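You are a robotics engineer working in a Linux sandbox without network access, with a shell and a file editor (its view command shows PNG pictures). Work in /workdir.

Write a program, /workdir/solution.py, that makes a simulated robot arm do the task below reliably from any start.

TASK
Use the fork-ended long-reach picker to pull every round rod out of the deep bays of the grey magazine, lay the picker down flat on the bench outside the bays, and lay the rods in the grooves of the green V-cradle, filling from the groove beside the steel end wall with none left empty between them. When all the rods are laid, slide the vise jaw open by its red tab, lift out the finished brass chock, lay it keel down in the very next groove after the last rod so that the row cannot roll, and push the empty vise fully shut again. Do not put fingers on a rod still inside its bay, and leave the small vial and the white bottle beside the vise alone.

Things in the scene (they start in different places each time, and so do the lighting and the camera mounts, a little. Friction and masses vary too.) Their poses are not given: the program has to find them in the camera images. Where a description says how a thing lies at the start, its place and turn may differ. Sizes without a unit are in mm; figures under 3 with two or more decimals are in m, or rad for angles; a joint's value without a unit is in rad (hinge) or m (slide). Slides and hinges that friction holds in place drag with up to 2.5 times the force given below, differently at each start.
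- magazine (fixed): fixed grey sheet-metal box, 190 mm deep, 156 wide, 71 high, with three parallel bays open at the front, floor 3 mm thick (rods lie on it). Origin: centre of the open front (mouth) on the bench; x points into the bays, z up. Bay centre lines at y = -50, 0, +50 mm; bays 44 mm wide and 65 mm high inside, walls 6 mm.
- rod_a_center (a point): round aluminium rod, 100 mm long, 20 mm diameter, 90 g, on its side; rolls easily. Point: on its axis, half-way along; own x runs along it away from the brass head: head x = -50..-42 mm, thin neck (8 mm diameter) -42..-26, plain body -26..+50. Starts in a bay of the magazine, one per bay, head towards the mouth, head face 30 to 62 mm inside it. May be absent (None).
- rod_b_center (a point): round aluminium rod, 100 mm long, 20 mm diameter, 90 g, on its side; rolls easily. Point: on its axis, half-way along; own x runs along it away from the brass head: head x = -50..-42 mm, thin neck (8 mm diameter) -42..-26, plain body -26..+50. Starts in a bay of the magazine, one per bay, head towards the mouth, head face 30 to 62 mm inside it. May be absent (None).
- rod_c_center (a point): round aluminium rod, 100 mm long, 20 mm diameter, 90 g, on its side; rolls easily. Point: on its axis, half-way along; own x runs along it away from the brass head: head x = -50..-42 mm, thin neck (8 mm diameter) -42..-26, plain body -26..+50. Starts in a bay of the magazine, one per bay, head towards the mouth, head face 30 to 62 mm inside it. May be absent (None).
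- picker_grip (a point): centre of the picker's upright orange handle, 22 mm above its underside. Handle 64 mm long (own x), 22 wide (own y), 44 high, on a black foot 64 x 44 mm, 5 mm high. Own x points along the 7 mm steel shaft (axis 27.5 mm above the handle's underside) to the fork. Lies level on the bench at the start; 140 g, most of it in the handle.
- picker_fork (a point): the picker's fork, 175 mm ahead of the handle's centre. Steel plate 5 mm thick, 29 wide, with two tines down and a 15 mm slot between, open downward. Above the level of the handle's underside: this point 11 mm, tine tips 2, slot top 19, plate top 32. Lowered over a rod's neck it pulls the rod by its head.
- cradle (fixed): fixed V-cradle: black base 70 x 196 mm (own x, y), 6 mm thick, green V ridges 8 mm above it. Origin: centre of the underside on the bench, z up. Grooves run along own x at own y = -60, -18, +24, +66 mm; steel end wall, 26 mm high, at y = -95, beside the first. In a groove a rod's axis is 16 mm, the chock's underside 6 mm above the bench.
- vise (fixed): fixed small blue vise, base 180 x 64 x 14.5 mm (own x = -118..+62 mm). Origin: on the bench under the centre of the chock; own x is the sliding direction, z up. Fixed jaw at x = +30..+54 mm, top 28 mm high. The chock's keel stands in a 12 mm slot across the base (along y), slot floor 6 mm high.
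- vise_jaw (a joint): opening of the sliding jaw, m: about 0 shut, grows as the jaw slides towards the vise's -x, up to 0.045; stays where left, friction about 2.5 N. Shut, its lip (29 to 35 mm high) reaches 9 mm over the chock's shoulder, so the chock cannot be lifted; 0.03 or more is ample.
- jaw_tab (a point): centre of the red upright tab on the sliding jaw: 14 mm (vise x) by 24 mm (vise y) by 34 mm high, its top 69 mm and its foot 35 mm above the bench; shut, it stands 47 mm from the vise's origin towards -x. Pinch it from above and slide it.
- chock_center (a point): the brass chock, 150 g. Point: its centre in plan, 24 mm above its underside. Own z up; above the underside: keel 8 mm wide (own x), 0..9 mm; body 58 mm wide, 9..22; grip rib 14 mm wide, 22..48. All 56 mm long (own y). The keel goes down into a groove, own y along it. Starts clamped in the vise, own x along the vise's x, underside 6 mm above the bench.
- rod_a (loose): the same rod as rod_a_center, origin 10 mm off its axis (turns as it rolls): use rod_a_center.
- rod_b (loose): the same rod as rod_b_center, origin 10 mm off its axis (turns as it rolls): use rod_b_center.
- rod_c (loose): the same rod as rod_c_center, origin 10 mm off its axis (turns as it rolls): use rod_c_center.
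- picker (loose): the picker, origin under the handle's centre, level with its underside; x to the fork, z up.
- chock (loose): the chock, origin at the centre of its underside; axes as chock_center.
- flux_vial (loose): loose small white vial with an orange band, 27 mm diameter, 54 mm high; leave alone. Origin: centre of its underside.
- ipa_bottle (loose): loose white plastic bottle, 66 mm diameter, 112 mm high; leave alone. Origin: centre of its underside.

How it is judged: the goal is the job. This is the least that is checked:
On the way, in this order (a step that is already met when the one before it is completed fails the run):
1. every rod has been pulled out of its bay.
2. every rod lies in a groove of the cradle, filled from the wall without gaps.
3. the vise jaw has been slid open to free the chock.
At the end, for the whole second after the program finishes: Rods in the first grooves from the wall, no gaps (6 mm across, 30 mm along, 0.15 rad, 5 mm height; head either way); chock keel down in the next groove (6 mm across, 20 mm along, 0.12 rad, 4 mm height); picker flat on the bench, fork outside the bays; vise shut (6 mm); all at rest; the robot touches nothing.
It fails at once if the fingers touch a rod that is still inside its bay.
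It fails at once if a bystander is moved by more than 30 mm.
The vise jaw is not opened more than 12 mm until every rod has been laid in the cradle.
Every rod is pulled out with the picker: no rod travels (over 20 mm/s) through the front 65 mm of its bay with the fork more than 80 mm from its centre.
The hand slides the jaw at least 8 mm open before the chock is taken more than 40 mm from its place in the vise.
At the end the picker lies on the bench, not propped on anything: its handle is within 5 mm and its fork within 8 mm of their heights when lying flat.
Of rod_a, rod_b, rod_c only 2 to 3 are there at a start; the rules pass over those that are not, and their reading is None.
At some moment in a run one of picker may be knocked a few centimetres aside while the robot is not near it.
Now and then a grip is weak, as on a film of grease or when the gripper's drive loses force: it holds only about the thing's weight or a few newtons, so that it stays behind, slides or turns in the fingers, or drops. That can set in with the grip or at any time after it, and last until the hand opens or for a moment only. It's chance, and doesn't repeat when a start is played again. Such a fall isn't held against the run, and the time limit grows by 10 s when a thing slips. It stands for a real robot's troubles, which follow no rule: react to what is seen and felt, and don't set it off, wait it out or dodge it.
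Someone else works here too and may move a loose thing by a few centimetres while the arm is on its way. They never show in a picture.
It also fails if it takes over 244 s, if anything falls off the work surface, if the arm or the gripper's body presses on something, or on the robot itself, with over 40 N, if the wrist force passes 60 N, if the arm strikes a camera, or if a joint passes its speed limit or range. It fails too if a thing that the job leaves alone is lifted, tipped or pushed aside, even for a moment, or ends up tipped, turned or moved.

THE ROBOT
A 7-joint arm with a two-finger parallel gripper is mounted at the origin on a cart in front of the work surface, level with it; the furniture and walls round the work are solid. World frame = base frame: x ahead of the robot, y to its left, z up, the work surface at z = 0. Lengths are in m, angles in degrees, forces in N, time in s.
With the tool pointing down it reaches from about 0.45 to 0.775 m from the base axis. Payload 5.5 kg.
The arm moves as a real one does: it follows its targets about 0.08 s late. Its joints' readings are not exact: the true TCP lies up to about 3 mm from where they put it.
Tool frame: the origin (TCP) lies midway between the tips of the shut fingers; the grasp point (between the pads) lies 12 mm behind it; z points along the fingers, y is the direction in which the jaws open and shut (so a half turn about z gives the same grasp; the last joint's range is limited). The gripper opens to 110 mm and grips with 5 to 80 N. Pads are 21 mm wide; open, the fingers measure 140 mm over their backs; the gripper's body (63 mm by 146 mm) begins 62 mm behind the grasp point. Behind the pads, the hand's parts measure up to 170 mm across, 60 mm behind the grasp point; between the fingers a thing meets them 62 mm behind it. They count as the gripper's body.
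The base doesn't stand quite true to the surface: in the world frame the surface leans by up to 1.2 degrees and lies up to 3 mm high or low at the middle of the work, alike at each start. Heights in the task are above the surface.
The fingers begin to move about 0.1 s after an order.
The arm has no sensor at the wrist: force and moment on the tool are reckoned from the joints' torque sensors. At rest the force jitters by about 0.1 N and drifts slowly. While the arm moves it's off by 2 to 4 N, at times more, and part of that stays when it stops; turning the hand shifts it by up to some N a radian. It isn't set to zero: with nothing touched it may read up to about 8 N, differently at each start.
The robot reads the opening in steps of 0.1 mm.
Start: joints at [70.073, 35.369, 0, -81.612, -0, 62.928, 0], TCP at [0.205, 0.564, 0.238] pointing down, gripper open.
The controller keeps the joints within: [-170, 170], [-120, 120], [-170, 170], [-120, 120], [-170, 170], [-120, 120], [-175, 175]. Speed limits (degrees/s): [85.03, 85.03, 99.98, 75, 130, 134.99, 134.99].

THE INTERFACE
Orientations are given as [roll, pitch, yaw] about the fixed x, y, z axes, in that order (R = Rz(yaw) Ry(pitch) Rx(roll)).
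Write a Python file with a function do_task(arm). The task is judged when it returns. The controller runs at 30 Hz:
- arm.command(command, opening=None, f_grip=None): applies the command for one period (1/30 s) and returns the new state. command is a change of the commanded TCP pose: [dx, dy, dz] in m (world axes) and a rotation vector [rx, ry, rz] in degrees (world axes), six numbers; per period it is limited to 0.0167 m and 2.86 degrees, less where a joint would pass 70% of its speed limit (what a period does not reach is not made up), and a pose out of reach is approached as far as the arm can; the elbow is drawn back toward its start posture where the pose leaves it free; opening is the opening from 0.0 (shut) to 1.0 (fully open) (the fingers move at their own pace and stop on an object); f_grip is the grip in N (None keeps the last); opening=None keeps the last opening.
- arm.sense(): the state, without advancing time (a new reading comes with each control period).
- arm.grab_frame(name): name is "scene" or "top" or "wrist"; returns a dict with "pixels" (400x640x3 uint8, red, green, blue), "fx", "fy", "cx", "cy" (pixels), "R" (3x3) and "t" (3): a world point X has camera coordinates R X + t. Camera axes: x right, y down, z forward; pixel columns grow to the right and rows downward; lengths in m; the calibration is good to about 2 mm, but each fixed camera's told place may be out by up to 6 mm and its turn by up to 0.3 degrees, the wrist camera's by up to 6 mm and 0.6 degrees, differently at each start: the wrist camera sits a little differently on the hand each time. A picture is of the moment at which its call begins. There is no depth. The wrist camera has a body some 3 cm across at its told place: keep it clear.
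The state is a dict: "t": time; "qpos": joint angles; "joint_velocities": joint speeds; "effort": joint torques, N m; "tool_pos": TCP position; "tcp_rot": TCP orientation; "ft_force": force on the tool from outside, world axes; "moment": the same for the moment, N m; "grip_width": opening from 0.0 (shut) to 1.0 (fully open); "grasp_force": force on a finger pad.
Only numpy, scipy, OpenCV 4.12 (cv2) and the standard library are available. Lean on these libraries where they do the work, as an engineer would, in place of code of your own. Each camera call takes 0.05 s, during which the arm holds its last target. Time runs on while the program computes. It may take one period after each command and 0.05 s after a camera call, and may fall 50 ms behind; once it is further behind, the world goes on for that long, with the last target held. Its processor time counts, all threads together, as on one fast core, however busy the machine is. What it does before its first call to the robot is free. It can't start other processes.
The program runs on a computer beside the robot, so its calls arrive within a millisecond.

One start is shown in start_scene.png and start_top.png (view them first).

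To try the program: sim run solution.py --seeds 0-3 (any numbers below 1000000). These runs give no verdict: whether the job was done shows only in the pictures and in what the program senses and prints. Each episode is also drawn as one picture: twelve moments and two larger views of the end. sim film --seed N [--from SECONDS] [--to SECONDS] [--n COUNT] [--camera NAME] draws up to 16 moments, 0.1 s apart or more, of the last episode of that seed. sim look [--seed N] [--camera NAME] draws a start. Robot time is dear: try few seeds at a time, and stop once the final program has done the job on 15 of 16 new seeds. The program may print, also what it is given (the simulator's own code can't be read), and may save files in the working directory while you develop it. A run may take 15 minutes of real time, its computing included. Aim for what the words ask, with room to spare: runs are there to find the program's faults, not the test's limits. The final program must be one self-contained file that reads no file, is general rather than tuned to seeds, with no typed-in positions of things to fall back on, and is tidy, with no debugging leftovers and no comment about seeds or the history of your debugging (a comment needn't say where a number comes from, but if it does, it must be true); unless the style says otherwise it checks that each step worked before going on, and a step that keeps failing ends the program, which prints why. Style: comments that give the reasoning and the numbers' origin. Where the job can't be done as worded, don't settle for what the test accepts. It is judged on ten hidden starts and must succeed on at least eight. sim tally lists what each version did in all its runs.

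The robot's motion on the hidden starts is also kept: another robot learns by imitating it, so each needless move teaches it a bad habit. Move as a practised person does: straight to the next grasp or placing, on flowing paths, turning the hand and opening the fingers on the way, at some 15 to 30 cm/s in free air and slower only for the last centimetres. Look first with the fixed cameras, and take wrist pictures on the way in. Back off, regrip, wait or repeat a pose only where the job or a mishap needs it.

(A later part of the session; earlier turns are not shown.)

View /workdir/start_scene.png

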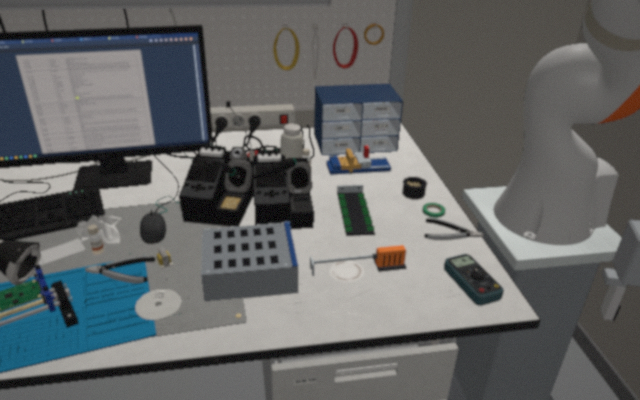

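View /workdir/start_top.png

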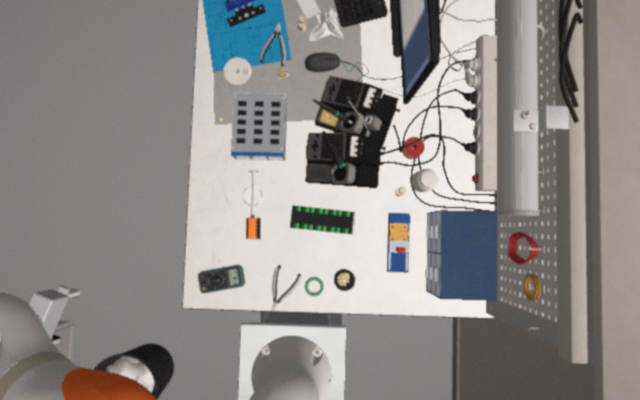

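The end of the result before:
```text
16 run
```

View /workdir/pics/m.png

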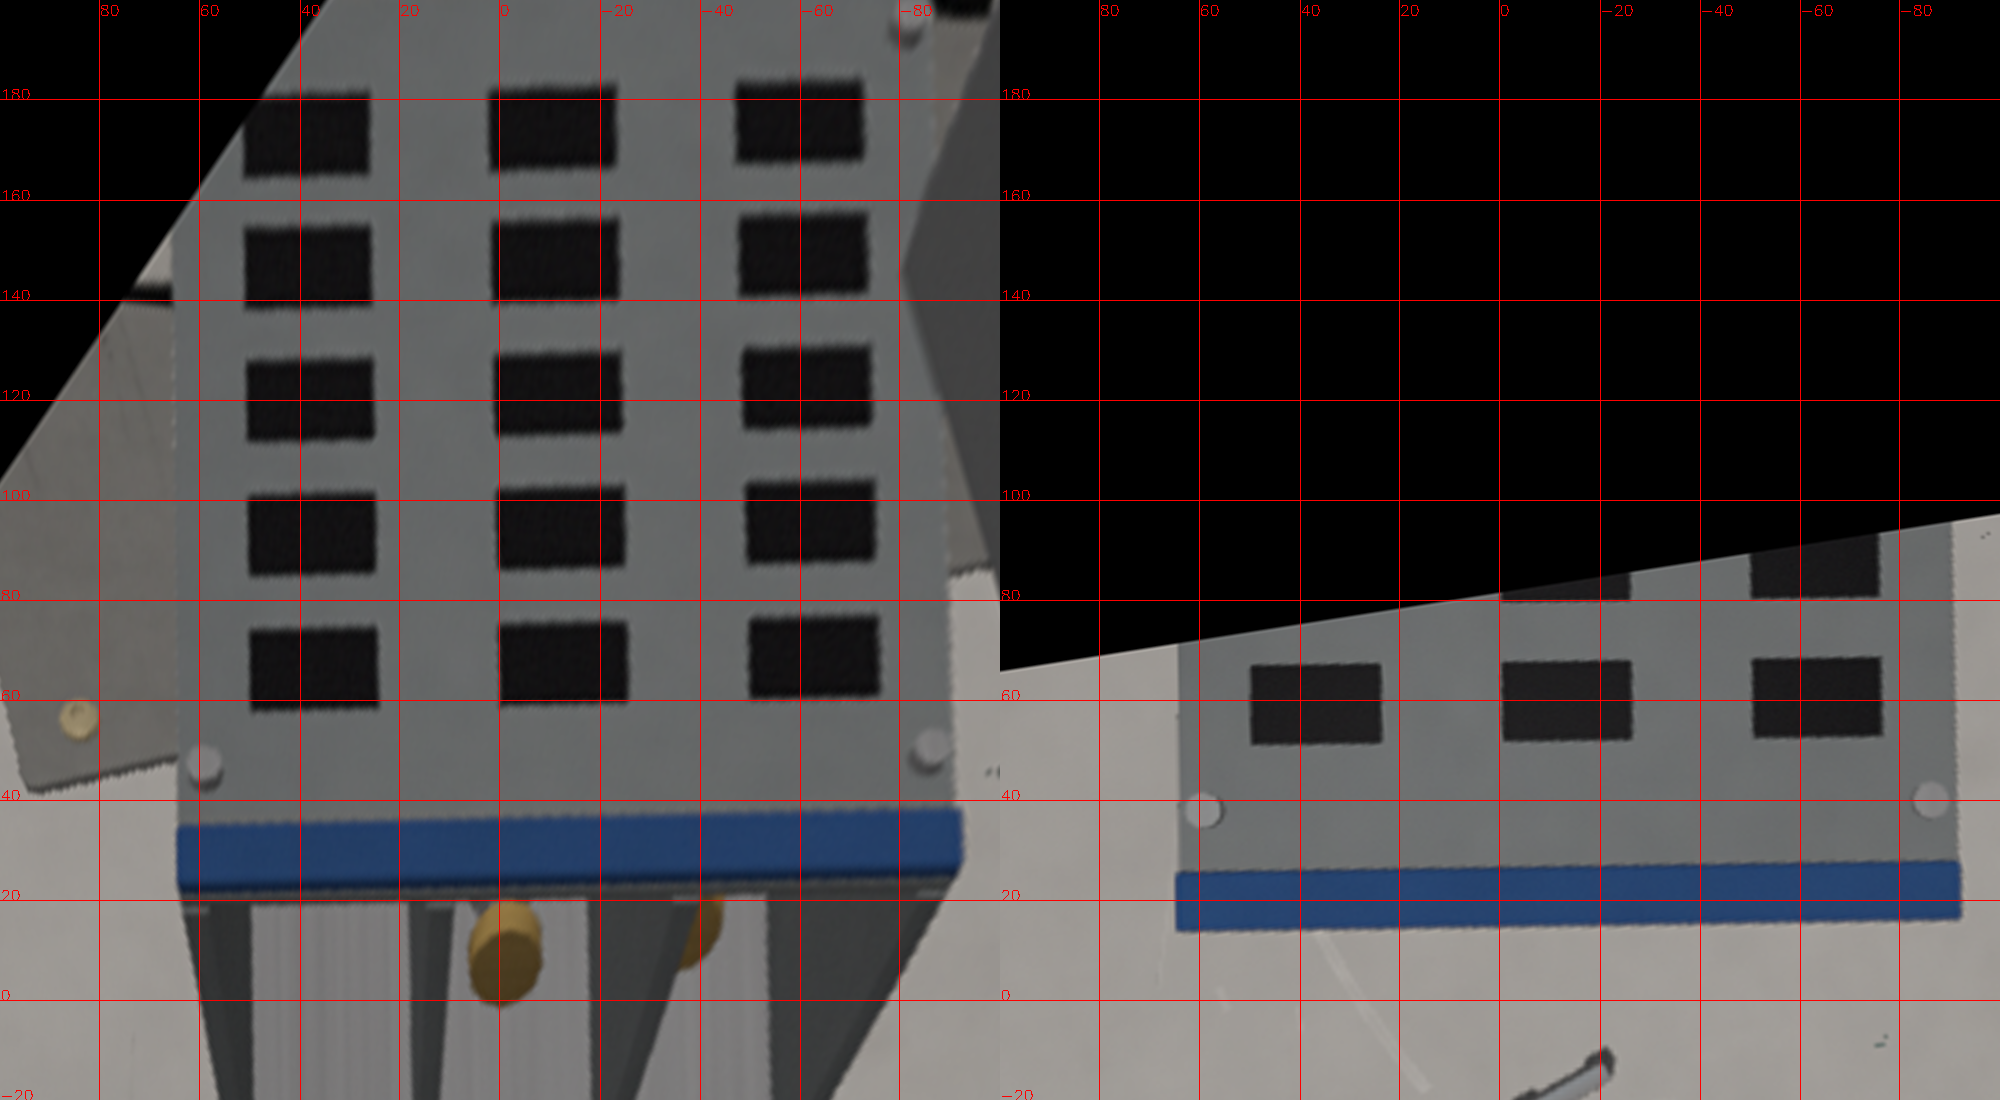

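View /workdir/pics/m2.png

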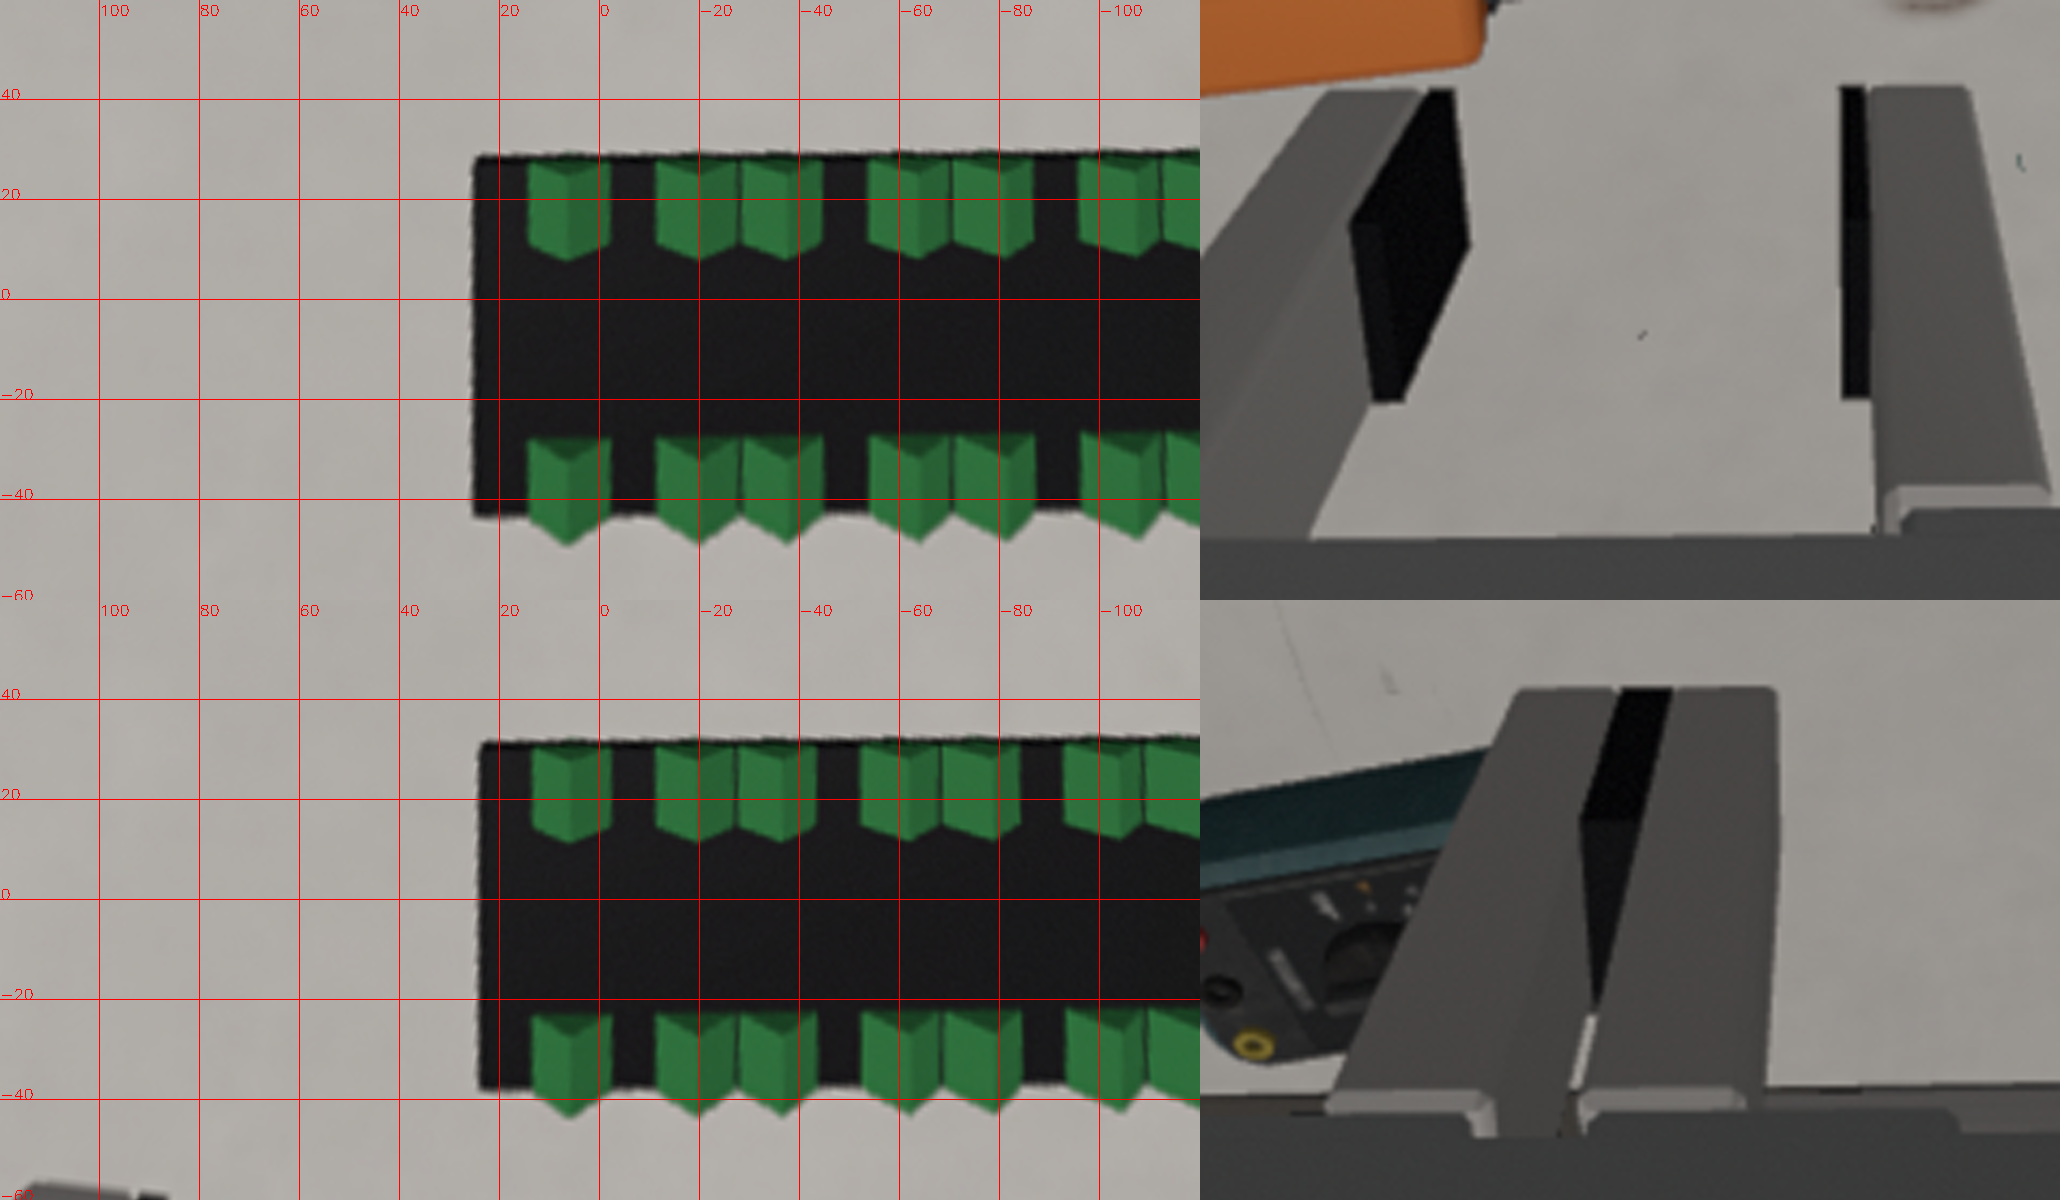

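```bash
cd /workdir; mkdir -p src; cat > src/1_models.py <<'E'
import itertools
from collections import deque

import cv2
import numpy as np
from scipy.linalg import block_diag
from scipy.spatial.transform import Rotation

cv2.setNumThreads(1)                    # all threads' time is charged, so more gain nothing
MM, DEG = 1e-3, np.pi / 180
inv, norm = np.linalg.inv, np.linalg.norm


class Failure(Exception):
    """A step that cannot be done; the message says why."""


# --------------------------------------------------------------------------- poses
# A pose is a 4x4 matrix, in metres and radians, in the bench's frame unless said otherwise.

def pose(x=0.0, y=0.0, z=0.0, roll=0.0, pitch=0.0, yaw=0.0):
    T = np.eye(4)
    T[:3, :3] = Rotation.from_euler("xyz", (roll, pitch, yaw)).as_matrix()
    T[:3, 3] = x, y, z
    return T


def nudge(v):
    """The pose of a shift v[:3] and a rotation vector v[3:]."""
    T = np.eye(4)
    T[:3, :3] = cv2.Rodrigues(np.array(v[3:], float))[0]
    T[:3, 3] = v[:3]
    return T


def apply(T, points):
    return np.asarray(points) @ T[:3, :3].T + T[:3, 3]


def raised(T, dz):
    return pose(z=dz) @ T


def yaw_of(T):
    return np.arctan2(T[1, 0], T[0, 0])


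def wrap(angle, about=0.0, period=2 * np.pi):
    return about + (angle - about + period / 2) % period - period / 2


# --------------------------------------------------------------------------- shapes
# A shape is a list of convex parts (corners, colour), a later part hiding the earlier ones.
# Colour None marks a part that only hides. Sizes are in mm and come from the task, except
# those called "measured", which were taken from wrist pictures.

def box(x, y, z, radius=0.0):
    corners = np.array(list(itertools.product(x, y, z)), float)
    if radius:
        out = np.sign(corners - corners.mean(0))[:, None]
        ways = np.array(list(itertools.product((0, 1), repeat=3))[1:], float)
        ways /= norm(ways, axis=1, keepdims=True)
        corners = (corners[:, None] + radius * out * (ways - 1)).reshape(-1, 3)
    return corners * MM


def cylinder(x, radius, z=0.0):
    """A cylinder along x with its axis at height z."""
    turns = np.linspace(0, 2 * np.pi, 20, endpoint=False)
    return np.array([(end, radius * np.cos(a), z + radius * np.sin(a))
                     for end in x for a in turns]) * MM


def moved(shape, T):
    return [(apply(T, corners), colour) for corners, colour in shape]


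BAYS = np.array([-50, 0, 50]) * MM
GROOVES = np.array([-60, -18, 24, 66]) * MM
FORK = pose(x=175 * MM)                 # under the fork, level with the handle's underside
TAB_X = -47 * MM

# The roof's fifteen painted vents and its blue front strip (both measured), and the three
# bay floors, which are lighter than the walls.
MAGAZINE = ([(box((0, 45), (y - 22, y + 22), (3, 3)), "floor") for y in BAYS / MM]
            + [(box((0, 190), (-78, 78), (68, 71)), None)]
            + [(box((x - 8, x + 8), (y - 13, y + 13), (71.3, 71.3)), "dark")
               for x in range(45, 154, 27) for y in BAYS / MM]
            + [(box((0, 12), (-78.5, 78.5), (70.5, 72)), "blue")])[3:]

# The ridges (measured) stand in two rows, 12.5 mm to either side of each groove.
CRADLE_WALL = box((-35, 35), (-98, -92), (0, 26))
CRADLE = ([(box((-35, 35), (-98, 98), (0, 6)), "dark")]
          + [(np.array([(x, y + dy, z) for x in row for dy, z in ((-8, 6), (0, 14), (8, 6))]) * MM,
              "green")
             for row in ((-34, -19), (19, 34)) for g in GROOVES / MM for y in (g - 12.5, g + 12.5)]
          + [(CRADLE_WALL, "steel")])

# The handle's 3 mm rounding and the shaft's collar are measured.
PICKER = [(box((-32, 32), (-22, 22), (0, 5)), "dark"),
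          (box((172.5, 177.5), (-14.5, 14.5), (19, 32)), "steel"),
          (cylinder((38, 172.5), 3.5, 27.5), "steel"),
          (box((-32, 32), (-11, 11), (2, 44), radius=3), "yellow"),
          (cylinder((32, 39), 5.5, 27.5), None)]

ROD_HEAD = [(cylinder((-50, -42), 10), "yellow")]
ROD = [(cylinder((-42, -26), 4), None), (cylinder((-26, 50), 10), "steel")] + ROD_HEAD

CHOCK = [(box((-4, 4), (-28, 28), (0, 9)), "yellow"),
         (box((-29, 29), (-28, 28), (9, 22)), "yellow"),
         (box((-7, 7), (-28, 28), (22, 48)), "yellow")]
CHOCK_SEAT = pose(z=6 * MM)             # in the vise and in a groove alike

TAB = [(box((-7, 7), (-12, 12), (33, 69), radius=2), "red")]
VISE_BASE = [(box((-118, 62), (-32, 32), (0, 14.5)), "blue"),
             (box((30, 54), (-30, 30), (14.5, 28)), "blue")]
VISE = (VISE_BASE + moved(CHOCK[1:2], CHOCK_SEAT)
        + [(box((-58, -20), (-30, 30), (14.5, 35)), None)]      # the sliding jaw (measured)
        + moved(CHOCK[2:], CHOCK_SEAT) + moved(TAB, pose(x=TAB_X)))


def pads(gap):
    """The black finger pads in the tool frame (thickness and length measured)."""
    half = gap / MM / 2
    return [(box((-10.5, 10.5), (s * half, s * (half + 2.5)), (-38, 0)), "dark") for s in (-1, 1)]


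def hand_outline(gap):
    """Generous hulls round the fingers and the gripper's body, in the tool frame."""
    half = gap / MM / 2
    fingers = [np.vstack([box((-12, 12), (s * (half - 1), s * (half + 13)), (1, 1)),
                          box((-16, 16), (s * (half - 1), s * (half + 19)), (-68, -68))])
               for s in (-1, 1)]
    return fingers + [box((-34, 34), (-85, 85), (-100, -67))]


E
cat > src/2_vision.py <<'E'
# --------------------------------------------------------------------------- pictures

# Ranges of hue (degrees) and the least saturation by which things are first spotted.
HUES = {"orange": (14, 31, 0.55), "brass": (32, 52, 0.40), "red": (-15, 10, 0.55),
        "blue": (200, 235, 0.40), "green": (105, 150, 0.35)}
# For outlines: the weights of red, green and blue in a measure that falls on leaving a part.
CONTRAST = {"yellow": (0.5, 0, -0.5), "red": (0.5, -0.5, 0), "blue": (-0.6, 0, 0.6),
            "green": (-0.4, 0.8, -0.4), "dark": (-0.33, -0.33, -0.33), "steel": (0.7, 0.7, 0.7)}


class View:
    """One picture, white-balanced on the bench, which is the largest light thing in it."""

    def __init__(self, frame):
        sample = frame["pixels"][::8, ::8].reshape(-1, 3).astype(np.float32)
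        order = np.argsort(sample.sum(1))
        white = np.median(sample[order[int(0.80 * len(order)):int(0.95 * len(order))]], axis=0)
        self.rgb = cv2.transform(frame["pixels"].astype(np.float32), np.diag(1 / (white + 1)))
        self.hsv = None
        self.focal = np.array([frame["fx"], frame["fy"]])
        self.centre = np.array([frame["cx"], frame["cy"]])
        self.told = np.eye(4)           # world to camera, as the robot tells it
        self.told[:3, :3], self.told[:3, 3] = frame["R"], frame["t"]
        self.cam = self.told            # bench to camera, as well as it is known
        self.hidden = np.zeros(self.rgb.shape[:2], np.uint8)

    def project(self, points):
        """Pixels of points given in the camera's frame."""
        return points[:, :2] / np.maximum(points[:, 2:], 0.01) * self.focal + self.centre

    def paint(self, image, points, value):
        hull = cv2.convexHull(np.round(self.project(points)).astype(np.int32))
        cv2.fillConvexPoly(image, hull, value)

    def on_plane(self, pixels, z, frame=np.eye(4)):
        """Where the pixels' rays meet the plane at height z of a frame, as x and y in it."""
        back = inv(self.cam @ frame)
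        rays = np.c_[(pixels - self.centre) / self.focal, np.ones(len(pixels))] @ back[:3, :3].T
        return back[:2, 3] + rays[:, :2] * (z - back[2, 3]) / np.minimum(rays[:, 2:], -0.05)

    def mask(self, colour):
        if self.hsv is None:
            self.hsv = cv2.cvtColor(self.rgb, cv2.COLOR_RGB2HSV)
        low, high, saturation = HUES[colour]
        mask = cv2.inRange(self.hsv, (low, saturation, 0.15), (high, 1.0, 9.0))
        if low < 0:
            mask |= cv2.inRange(self.hsv, (360 + low, saturation, 0.15), (360, 1.0, 9.0))
        return mask & ~self.hidden

    def blobs(self, colour, z, length, width, join=0):
        """Centre and direction of each patch of a colour at height z whose length and width
        lie in the given ranges (mm). Patches up to `join` pixels apart count as one."""
        mask = self.mask(colour)
        if join:
            mask = cv2.morphologyEx(mask, cv2.MORPH_CLOSE, np.ones((join, join), np.uint8))
        found = []
        for contour in cv2.findContours(mask, cv2.RETR_EXTERNAL, cv2.CHAIN_APPROX_SIMPLE)[0]:
            outline = self.on_plane(contour[:, 0], z).astype(np.float32)
            centre, (a, b), angle = cv2.minAreaRect(outline / MM)
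            if a < b:
                a, b, angle = b, a, angle + 90
            centre = np.array(centre) * MM
            if length[0] < a < length[1] and width[0] < b < width[1] and 0.25 < norm(centre) < 0.85:
                found.append((centre, angle * DEG))
        return found


class Outline:
    """Points on the visible outlines of a shape posed at T in the camera's frame, and how
    strong an edge of the right colour the picture has up to `reach` pixels across each."""

    def __init__(self, view, shape, T, reach):
        height, width = view.hidden.shape
        owner = np.zeros((height, width), np.uint8)
        starts, ends, parts = [], [], []
        for k, (corners, colour) in enumerate(shape, 1):
            pixels = view.project(apply(T, corners)).astype(np.float32)
            hull = cv2.convexHull(pixels, returnPoints=False)[:, 0]
            cv2.fillConvexPoly(owner, np.round(pixels[hull]).astype(np.int32), k)
            if colour:
                starts.append(corners[hull])
                ends.append(corners[np.roll(hull, -1)])
                parts.append(np.full(len(hull), k))
        start, end, part = np.vstack(starts), np.vstack(ends), np.concatenate(parts)
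        owner |= view.hidden

        # A point every 3 pixels along each side.
        run = view.project(apply(T, end)) - view.project(apply(T, start))
        length = norm(run, axis=1) + 1e-9
        count = np.clip(np.round(length / 3), 0, 60).astype(int)
        side = np.repeat(np.arange(len(count)), count)
        along = (np.arange(len(side)) - np.repeat(np.cumsum(count) - count, count) + 0.5) / count[side]
        points = start[side] + along[:, None] * (end - start)[side]
        normals = (run[:, ::-1] * (1, -1) / length[:, None])[side]
        pixels, part = view.project(apply(T, points)), part[side]

        # Keep those in the picture, not behind a later part and not against their own colour.
        colours = np.array([""] + [str(colour) for _, colour in shape] + [""] * (255 - len(shape)))
        limit = (width - 1, height - 1)
        outer, inner = (owner[tuple(np.clip(np.round(pixels + d * normals), 0, limit).astype(int).T[::-1])]
                        for d in (2, -1.5))
        keep = ((pixels > 3).all(1) & (pixels < np.subtract(limit, 3)).all(1) & (outer <= part)
                & (inner <= part) & ((colours[outer] != colours[part]) | (outer == part)))
        self.points, self.normals, self.pixels = points[keep], normals[keep], pixels[keep]
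        self.reach = reach
        self.edge = np.zeros((0, 2 * reach + 1))
        if not keep.any():
            return

        colour = colours[part[keep]]
        steps = np.arange(-reach - 1, reach + 2)[None, :, None]
        grid = (self.pixels[:, None] + steps * self.normals[:, None]).astype(np.float32)
        rgb = cv2.remap(view.rgb, grid, None, cv2.INTER_LINEAR, borderMode=cv2.BORDER_REPLICATE)
        level = np.einsum("nsc,nc->ns", rgb, np.array([CONTRAST[c] for c in colour]))
        # Dividing by the brightness makes a colour's measure the same on lit and shaded faces.
        tinted = (colour != "dark") & (colour != "steel")
        level[tinted] /= rgb[tinted].mean(2) + 0.25
        self.edge = level[:, :-2] - level[:, 2:]
        # Steel may be lighter or darker than what is behind it.
        self.edge[colour == "steel"] = np.abs(self.edge[colour == "steel"])

    def best_shift(self):
        """The shift in the picture that puts most of the outline on edges, and that share."""
        if len(self.points) < 8:
            return np.zeros(2), 0.0
        every = slice(None, None, 1 + len(self.points) // 150)
        vote = cv2.dilate(np.clip(self.edge[every] / 0.2, 0, 1), np.ones((1, 3), np.uint8))
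        span = np.arange(-self.reach, self.reach + 1, 1 + self.reach // 10)
        shifts = np.array([s for s in itertools.product(span, span) if np.hypot(*s) <= self.reach])
        column = np.round(self.normals[every] @ shifts.T).astype(int) + self.reach
        share = np.take_along_axis(vote, column, 1).mean(0)
        best = np.argmax(share - 0.002 * norm(shifts, axis=1))
        return shifts[best], share[best]

    def offsets(self, shift, window):
        """For each point the distance to its edge near `shift`, and whether it has one."""
        steps = np.arange(-self.reach, self.reach + 1)
        away = np.abs(steps - (self.normals @ shift)[:, None]) / window
        peak = np.argmax(np.where(away <= 1, self.edge * (1 - 0.3 * away), -1), 1)
        peak = np.clip(peak, 1, 2 * self.reach - 1)
        before, at, after = (self.edge[np.arange(len(peak)), peak + d] for d in (-1, 0, 1))
        bend = np.minimum(before - 2 * at + after, -1e-6)
        return steps[peak] + np.clip((before - after) / (2 * bend), -1, 1), at > 0.1


def fit(view, shape, place, x0, cov, reach):
    """Refine the numbers x, given their prior (x0, cov), so that the shape, posed at place(x)
    in the camera's frame, meets the picture's edges, up to `reach` pixels away at first.
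    Returns x, its covariance and the share of the visible outline that then lies on edges."""
    x, prior = np.array(x0, float), inv(cov)
    T = place(x)
    slopes = np.array([(place(x + step) - T)[:3] / 1e-5 for step in 1e-5 * np.eye(len(x))])
    for stage, window in enumerate((4, 3, 2)):
        outline = Outline(view, shape, T, window + 1 if stage else max(reach, window + 1))
        if len(outline.points) < 8:
            return x0, cov, 0.0
        shift = np.zeros(2) if stage else outline.best_shift()[0]
        offset, seen = outline.offsets(shift, window)
        # The rate at which each point's pixel moves along its normal with each number.
        p, n = apply(T, outline.points), outline.normals * view.focal
        rate = np.c_[n, -(n * p[:, :2]).sum(1) / p[:, 2]] / p[:, 2:]
        lever = rate[:, :, None] * np.c_[outline.points, np.ones(len(p))][:, None]
        J = lever.reshape(-1, 12) @ slopes.reshape(-1, 12).T
        miss = offset - outline.normals @ shift
        for _ in range(3):
            # Edges are good to half a pixel, but neighbours err alike: 40 at most count as new.
            weight = seen / (1 + (miss / (0.35 * window)) ** 2) / 0.5 ** 2 * min(1, 40 / len(p))
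            information = prior + J.T @ (weight[:, None] * J)
            step = np.linalg.solve(information, J.T @ (weight * offset) + prior @ (x0 - x))
            miss = offset - J @ step
        x = x + step
        T = place(x)
    return x, inv(information), np.mean(seen & (np.abs(miss) < 1.2))


def refine(view, shape, T, slack, reach):
    """Fit a thing's pose; `slack` is how far it may be from T along and about its own axes
    (mm, degrees). Returns the pose and the share of its outline that was found."""
    sigma = (np.array(slack) + 0.01) * np.repeat((MM, DEG), 3)
    base = view.cam @ T
    x, _, share = fit(view, shape, lambda v: base @ nudge(v), np.zeros(6), np.diag(sigma ** 2), reach)
    return T @ nudge(x), share


def likeliest(view, shape, guesses, slack, reach):
    """Refine the guesses that fit the picture best, and return the best result and its share."""
    ranked = sorted(guesses, key=lambda T: -Outline(view, shape, view.cam @ T, reach).best_shift()[1])
    fits = [refine(view, shape, T, slack, reach) for T in ranked[:2]]
    return max(fits, key=lambda f: f[1], default=(None, 0.0))


ON_BENCH = (15, 15, 0.5, 0, 0, 10)      # the slack of a thing that stands flat on the bench


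def both_ways(blobs, turn=0.0):
    return [pose(*centre, yaw=angle + turn + flip) for centre, angle in blobs for flip in (0, np.pi)]


def spot_fixtures(view):
    """Rough poses of the magazine, the cradle and the vise from the top camera."""
    strips = view.blobs("blue", 71 * MM, (130, 180), (3, 25))
    ridges = view.blobs("green", 10 * MM, (140, 190), (50, 85), join=17)
    vises = [pose(*chock, yaw=np.arctan2(*(chock - tab)[::-1]))
             for tab, _ in view.blobs("red", 60 * MM, (12, 45), (4, 35))
             for chock, _ in view.blobs("brass", 35 * MM, (40, 85), (30, 70))
             if 30 * MM < norm(chock - tab) < 75 * MM]
    guesses = {"magazine": (MAGAZINE, [T @ pose(x=-6 * MM) for T in both_ways(strips, np.pi / 2)]),
               "cradle": (CRADLE, [T @ pose(y=-3 * MM) for T in both_ways(ridges, np.pi / 2)]),
               "vise": (VISE, [T @ pose(yaw=a * DEG) for T in vises for a in (-12, 0, 12)])}
    found = {}
    for name, (shape, poses) in guesses.items():
        found[name], share = likeliest(view, shape, poses, ON_BENCH, 5)
        if share < 0.3:
            raise Failure(f"the top camera does not show the {name}")
    return found


class World:
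    """What is fixed but not told exactly, in one Kalman filter fed by wrist pictures: the wrist
    camera's mounting error, the bench's height and lean, and the three fixtures' poses."""
    SLOT = {"magazine": 9, "cradle": 13, "vise": 17}

    def __init__(self, fixtures):
        self.middle = np.mean([T[:3, 3] for T in fixtures.values()], axis=0) * (1, 1, 0)
        self.x = np.r_[np.zeros(9), np.ravel([(*fixtures[name][:2, 3], 0, yaw_of(fixtures[name]))
                                              for name in self.SLOT])]
        # About 60% of the task's bounds. A fixture's own height stands for the arm's error there.
        sigma = ([3.5 * MM] * 3 + [0.35 * DEG] * 3 + [2.5 * MM, 0.7 * DEG, 0.7 * DEG]
                 + [8 * MM, 8 * MM, 0.7 * MM, 1.5 * DEG] * 3)
        self.cov = np.diag(np.square(sigma))

    def bench(self, x=None):
        """The bench's frame in the robot's."""
        height, roll, pitch = (self.x if x is None else x)[6:9]
        T = nudge((0, 0, 0, roll, pitch, 0))
        T[:3, 3] = self.middle - T[:3, :3] @ self.middle + (0, 0, height)
        return T

    def fixture(self, name, x=None):
        *place, yaw = (self.x if x is None else x)[self.SLOT[name]:][:4]
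        return nudge((*place, 0, 0, yaw))

    def aim(self, view):
        """Give a wrist picture the best known pose of its camera."""
        view.cam = nudge(self.x[:6]) @ view.told @ self.bench()

    def learn_mount(self, view, mount, gap):
        """The pads are at known places on the hand, so their picture shows the camera's."""
        hidden, view.hidden = view.hidden, np.zeros_like(view.hidden)
        x, cov, share = fit(view, pads(gap), lambda v: nudge(v[:6]) @ mount, self.x, self.cov, 24)
        view.hidden = hidden
        if share > 0.6:
            self.x, self.cov = x, cov
            self.aim(view)
        return share

    def learn_fixture(self, view, name, shape, reach=16):
        """Six more numbers allow for the arm's own error at the moment of this picture."""
        n = len(self.x)
        x, cov, share = fit(
            view, shape,
            lambda v: nudge(v[:6] + v[n:]) @ view.told @ self.bench(v) @ self.fixture(name, v),
            np.r_[self.x, np.zeros(6)],
            block_diag(self.cov, np.diag(np.repeat((0.5 * MM, 0.06 * DEG), 3) ** 2)), reach)
        if share > 0.55:
            self.x, self.cov = x[:n], cov[:n, :n]
            self.aim(view)
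        return share


E
cat > dev/common.py <<'E'
import glob,pickle,time,sys
src=''.join(open(f).read() for f in sorted(glob.glob('/workdir/src/*.py')))
exec(compile(src,'src','exec'))
np.set_printoptions(precision=2,suppress=True,linewidth=200)
def draw(view,items,k=2):
    im=cv2.resize((np.clip(view.rgb*0.75,0,1)*255).astype('u1')[...,::-1],None,fx=k,fy=k,interpolation=cv2.INTER_CUBIC)
    im[cv2.resize(view.hidden,None,fx=k,fy=k)>0,0]=150
    for shape,T in items:
        o=Outline(view,shape,T,3)
        if len(o.points)==0: continue
        off,seen=o.offsets(np.zeros(2),2)
        for p,d,s in zip(o.pixels,off,seen):
            cv2.circle(im,tuple(np.round(((p+.5)*k-.5)*16).astype(int)),12,(0,255,0) if s and abs(d)<1.2 else (0,0,255),-1,cv2.LINE_AA,4)
    return im
def grid(ims,n):
    ims=list(ims)+[ims[0]*0]*(-len(ims)%n)
    return np.vstack([np.hstack(ims[i:i+n]) for i in range(0,len(ims),n)])
def xyy(T): return np.r_[T[:3,3]*1e3,yaw_of(T)/DEG]
def state_pose(s): return pose(*s['tool_pos'],*np.radians(s['tcp_rot']))
E
cat > dev/t_top.py <<'E'
from common import *
ims=[]
for fn in sorted(glob.glob('/workdir/data/cap*')):
    d=pickle.load(open(fn,'rb'));t=time.time();v=View(d['top'])
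    try: F=spot_fixtures(v)
    except Failure as e: print(e); ims.append(draw(v,[],2)[140:640,380:880]);continue
    P,sh=likeliest(v,PICKER,both_ways(v.blobs('orange',40*MM,(45,90),(12,50))),ON_BENCH,5)
    print('%.3f'%(time.time()-t),*[xyy(T)[[0,1,3]].round(0) for T in F.values()],xyy(P).round(),round(sh,2))
    ims.append(draw(v,[(s,v.cam@T) for s,T in zip((MAGAZINE,CRADLE,VISE,PICKER),[*F.values(),P])],2)[140:640,380:880])
cv2.imwrite('/workdir/pics/m.png',grid(ims[:12],4))
E
python3 dev/t_top.py
```

View /workdir/pics/m.png

```text
0.107 [626. 111.  -8.] [424. -99.   4.] [ 470. -268.    3.] [440.  63.  -0.  -2.] 0.94
0.103 [627. 235.  -7.] [458. -57.   2.] [ 472. -277.    0.] [432. 187.  -0.  28.] 0.92
0.098 [669. 146.  -7.] [456. -59.  -3.] [ 416. -265.   -4.] [418. 158.  -0. -12.] 0.98
0.109 [672. 150.  -6.] [442. -37.   1.] [ 475. -231.   -1.] [442. 130.  -0.  -7.] 0.94
0.145 [666. 109.   0.] [436. -58.  -5.] [ 435. -243.   10.] [407. 128.  -0.   0.] 0.98
0.097 [656. 203.  -8.] [428. -81.   1.] [ 408. -291.   -3.] [430. 177.  -0.   9.] 0.98
0.139 [673.  94.  -5.] [443. -60.  -1.] [ 426. -236.    1.] [450. 151.  -0.   3.] 0.88
0.139 [628. 149.  -5.] [495. -64.   4.] [ 440. -237.   -0.] [420. 219.  -0.  -6.] 0.95
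0.120 [647. 155.  -8.] [470. -91.  -2.] [ 441. -288.   -4.] [428.  59.  -0.  11.] 0.97
0.129 [613. 196.  -8.] [ 452. -120.   -0.] [ 447. -289.    1.] [416. 115.  -0.  10.] 0.94
0.127 [619. 103.  -3.] [441. -47.  -0.] [ 456. -249.    1.] [410. 115.  -0.  13.] 0.94
0.116 [668. 187.  -8.] [487. -59.   3.] [ 473. -293.    7.] [431. 184.  -0.   4.] 0.98
0.122 [625. 168.  -2.] [ 430. -115.    5.] [ 443. -296.   -6.] [412.  81.  -0.  -8.] 0.7
0.126 [635. 201.  -8.] [424. -82.   4.] [ 483. -312.    8.] [427.  82.  -0.   6.] 0.94
Traceback (most recent call last):
  File "/workdir/dev/t_top.py", line 8, in <module>
    print('%.3f'%(time.time()-t),*[xyy(T)[[0,1,3]].round(0) for T in F.values()],xyy(P).round(),round(sh,2))
                                                                                 ~~~^^^
  File "/workdir/dev/common.py", line 18, in xyy
    def xyy(T): return np.r_[T[:3,3]*1e3,yaw_of(T)/DEG]
                             ~^^^^^^
TypeError: 'NoneType' object is not subscriptable
```

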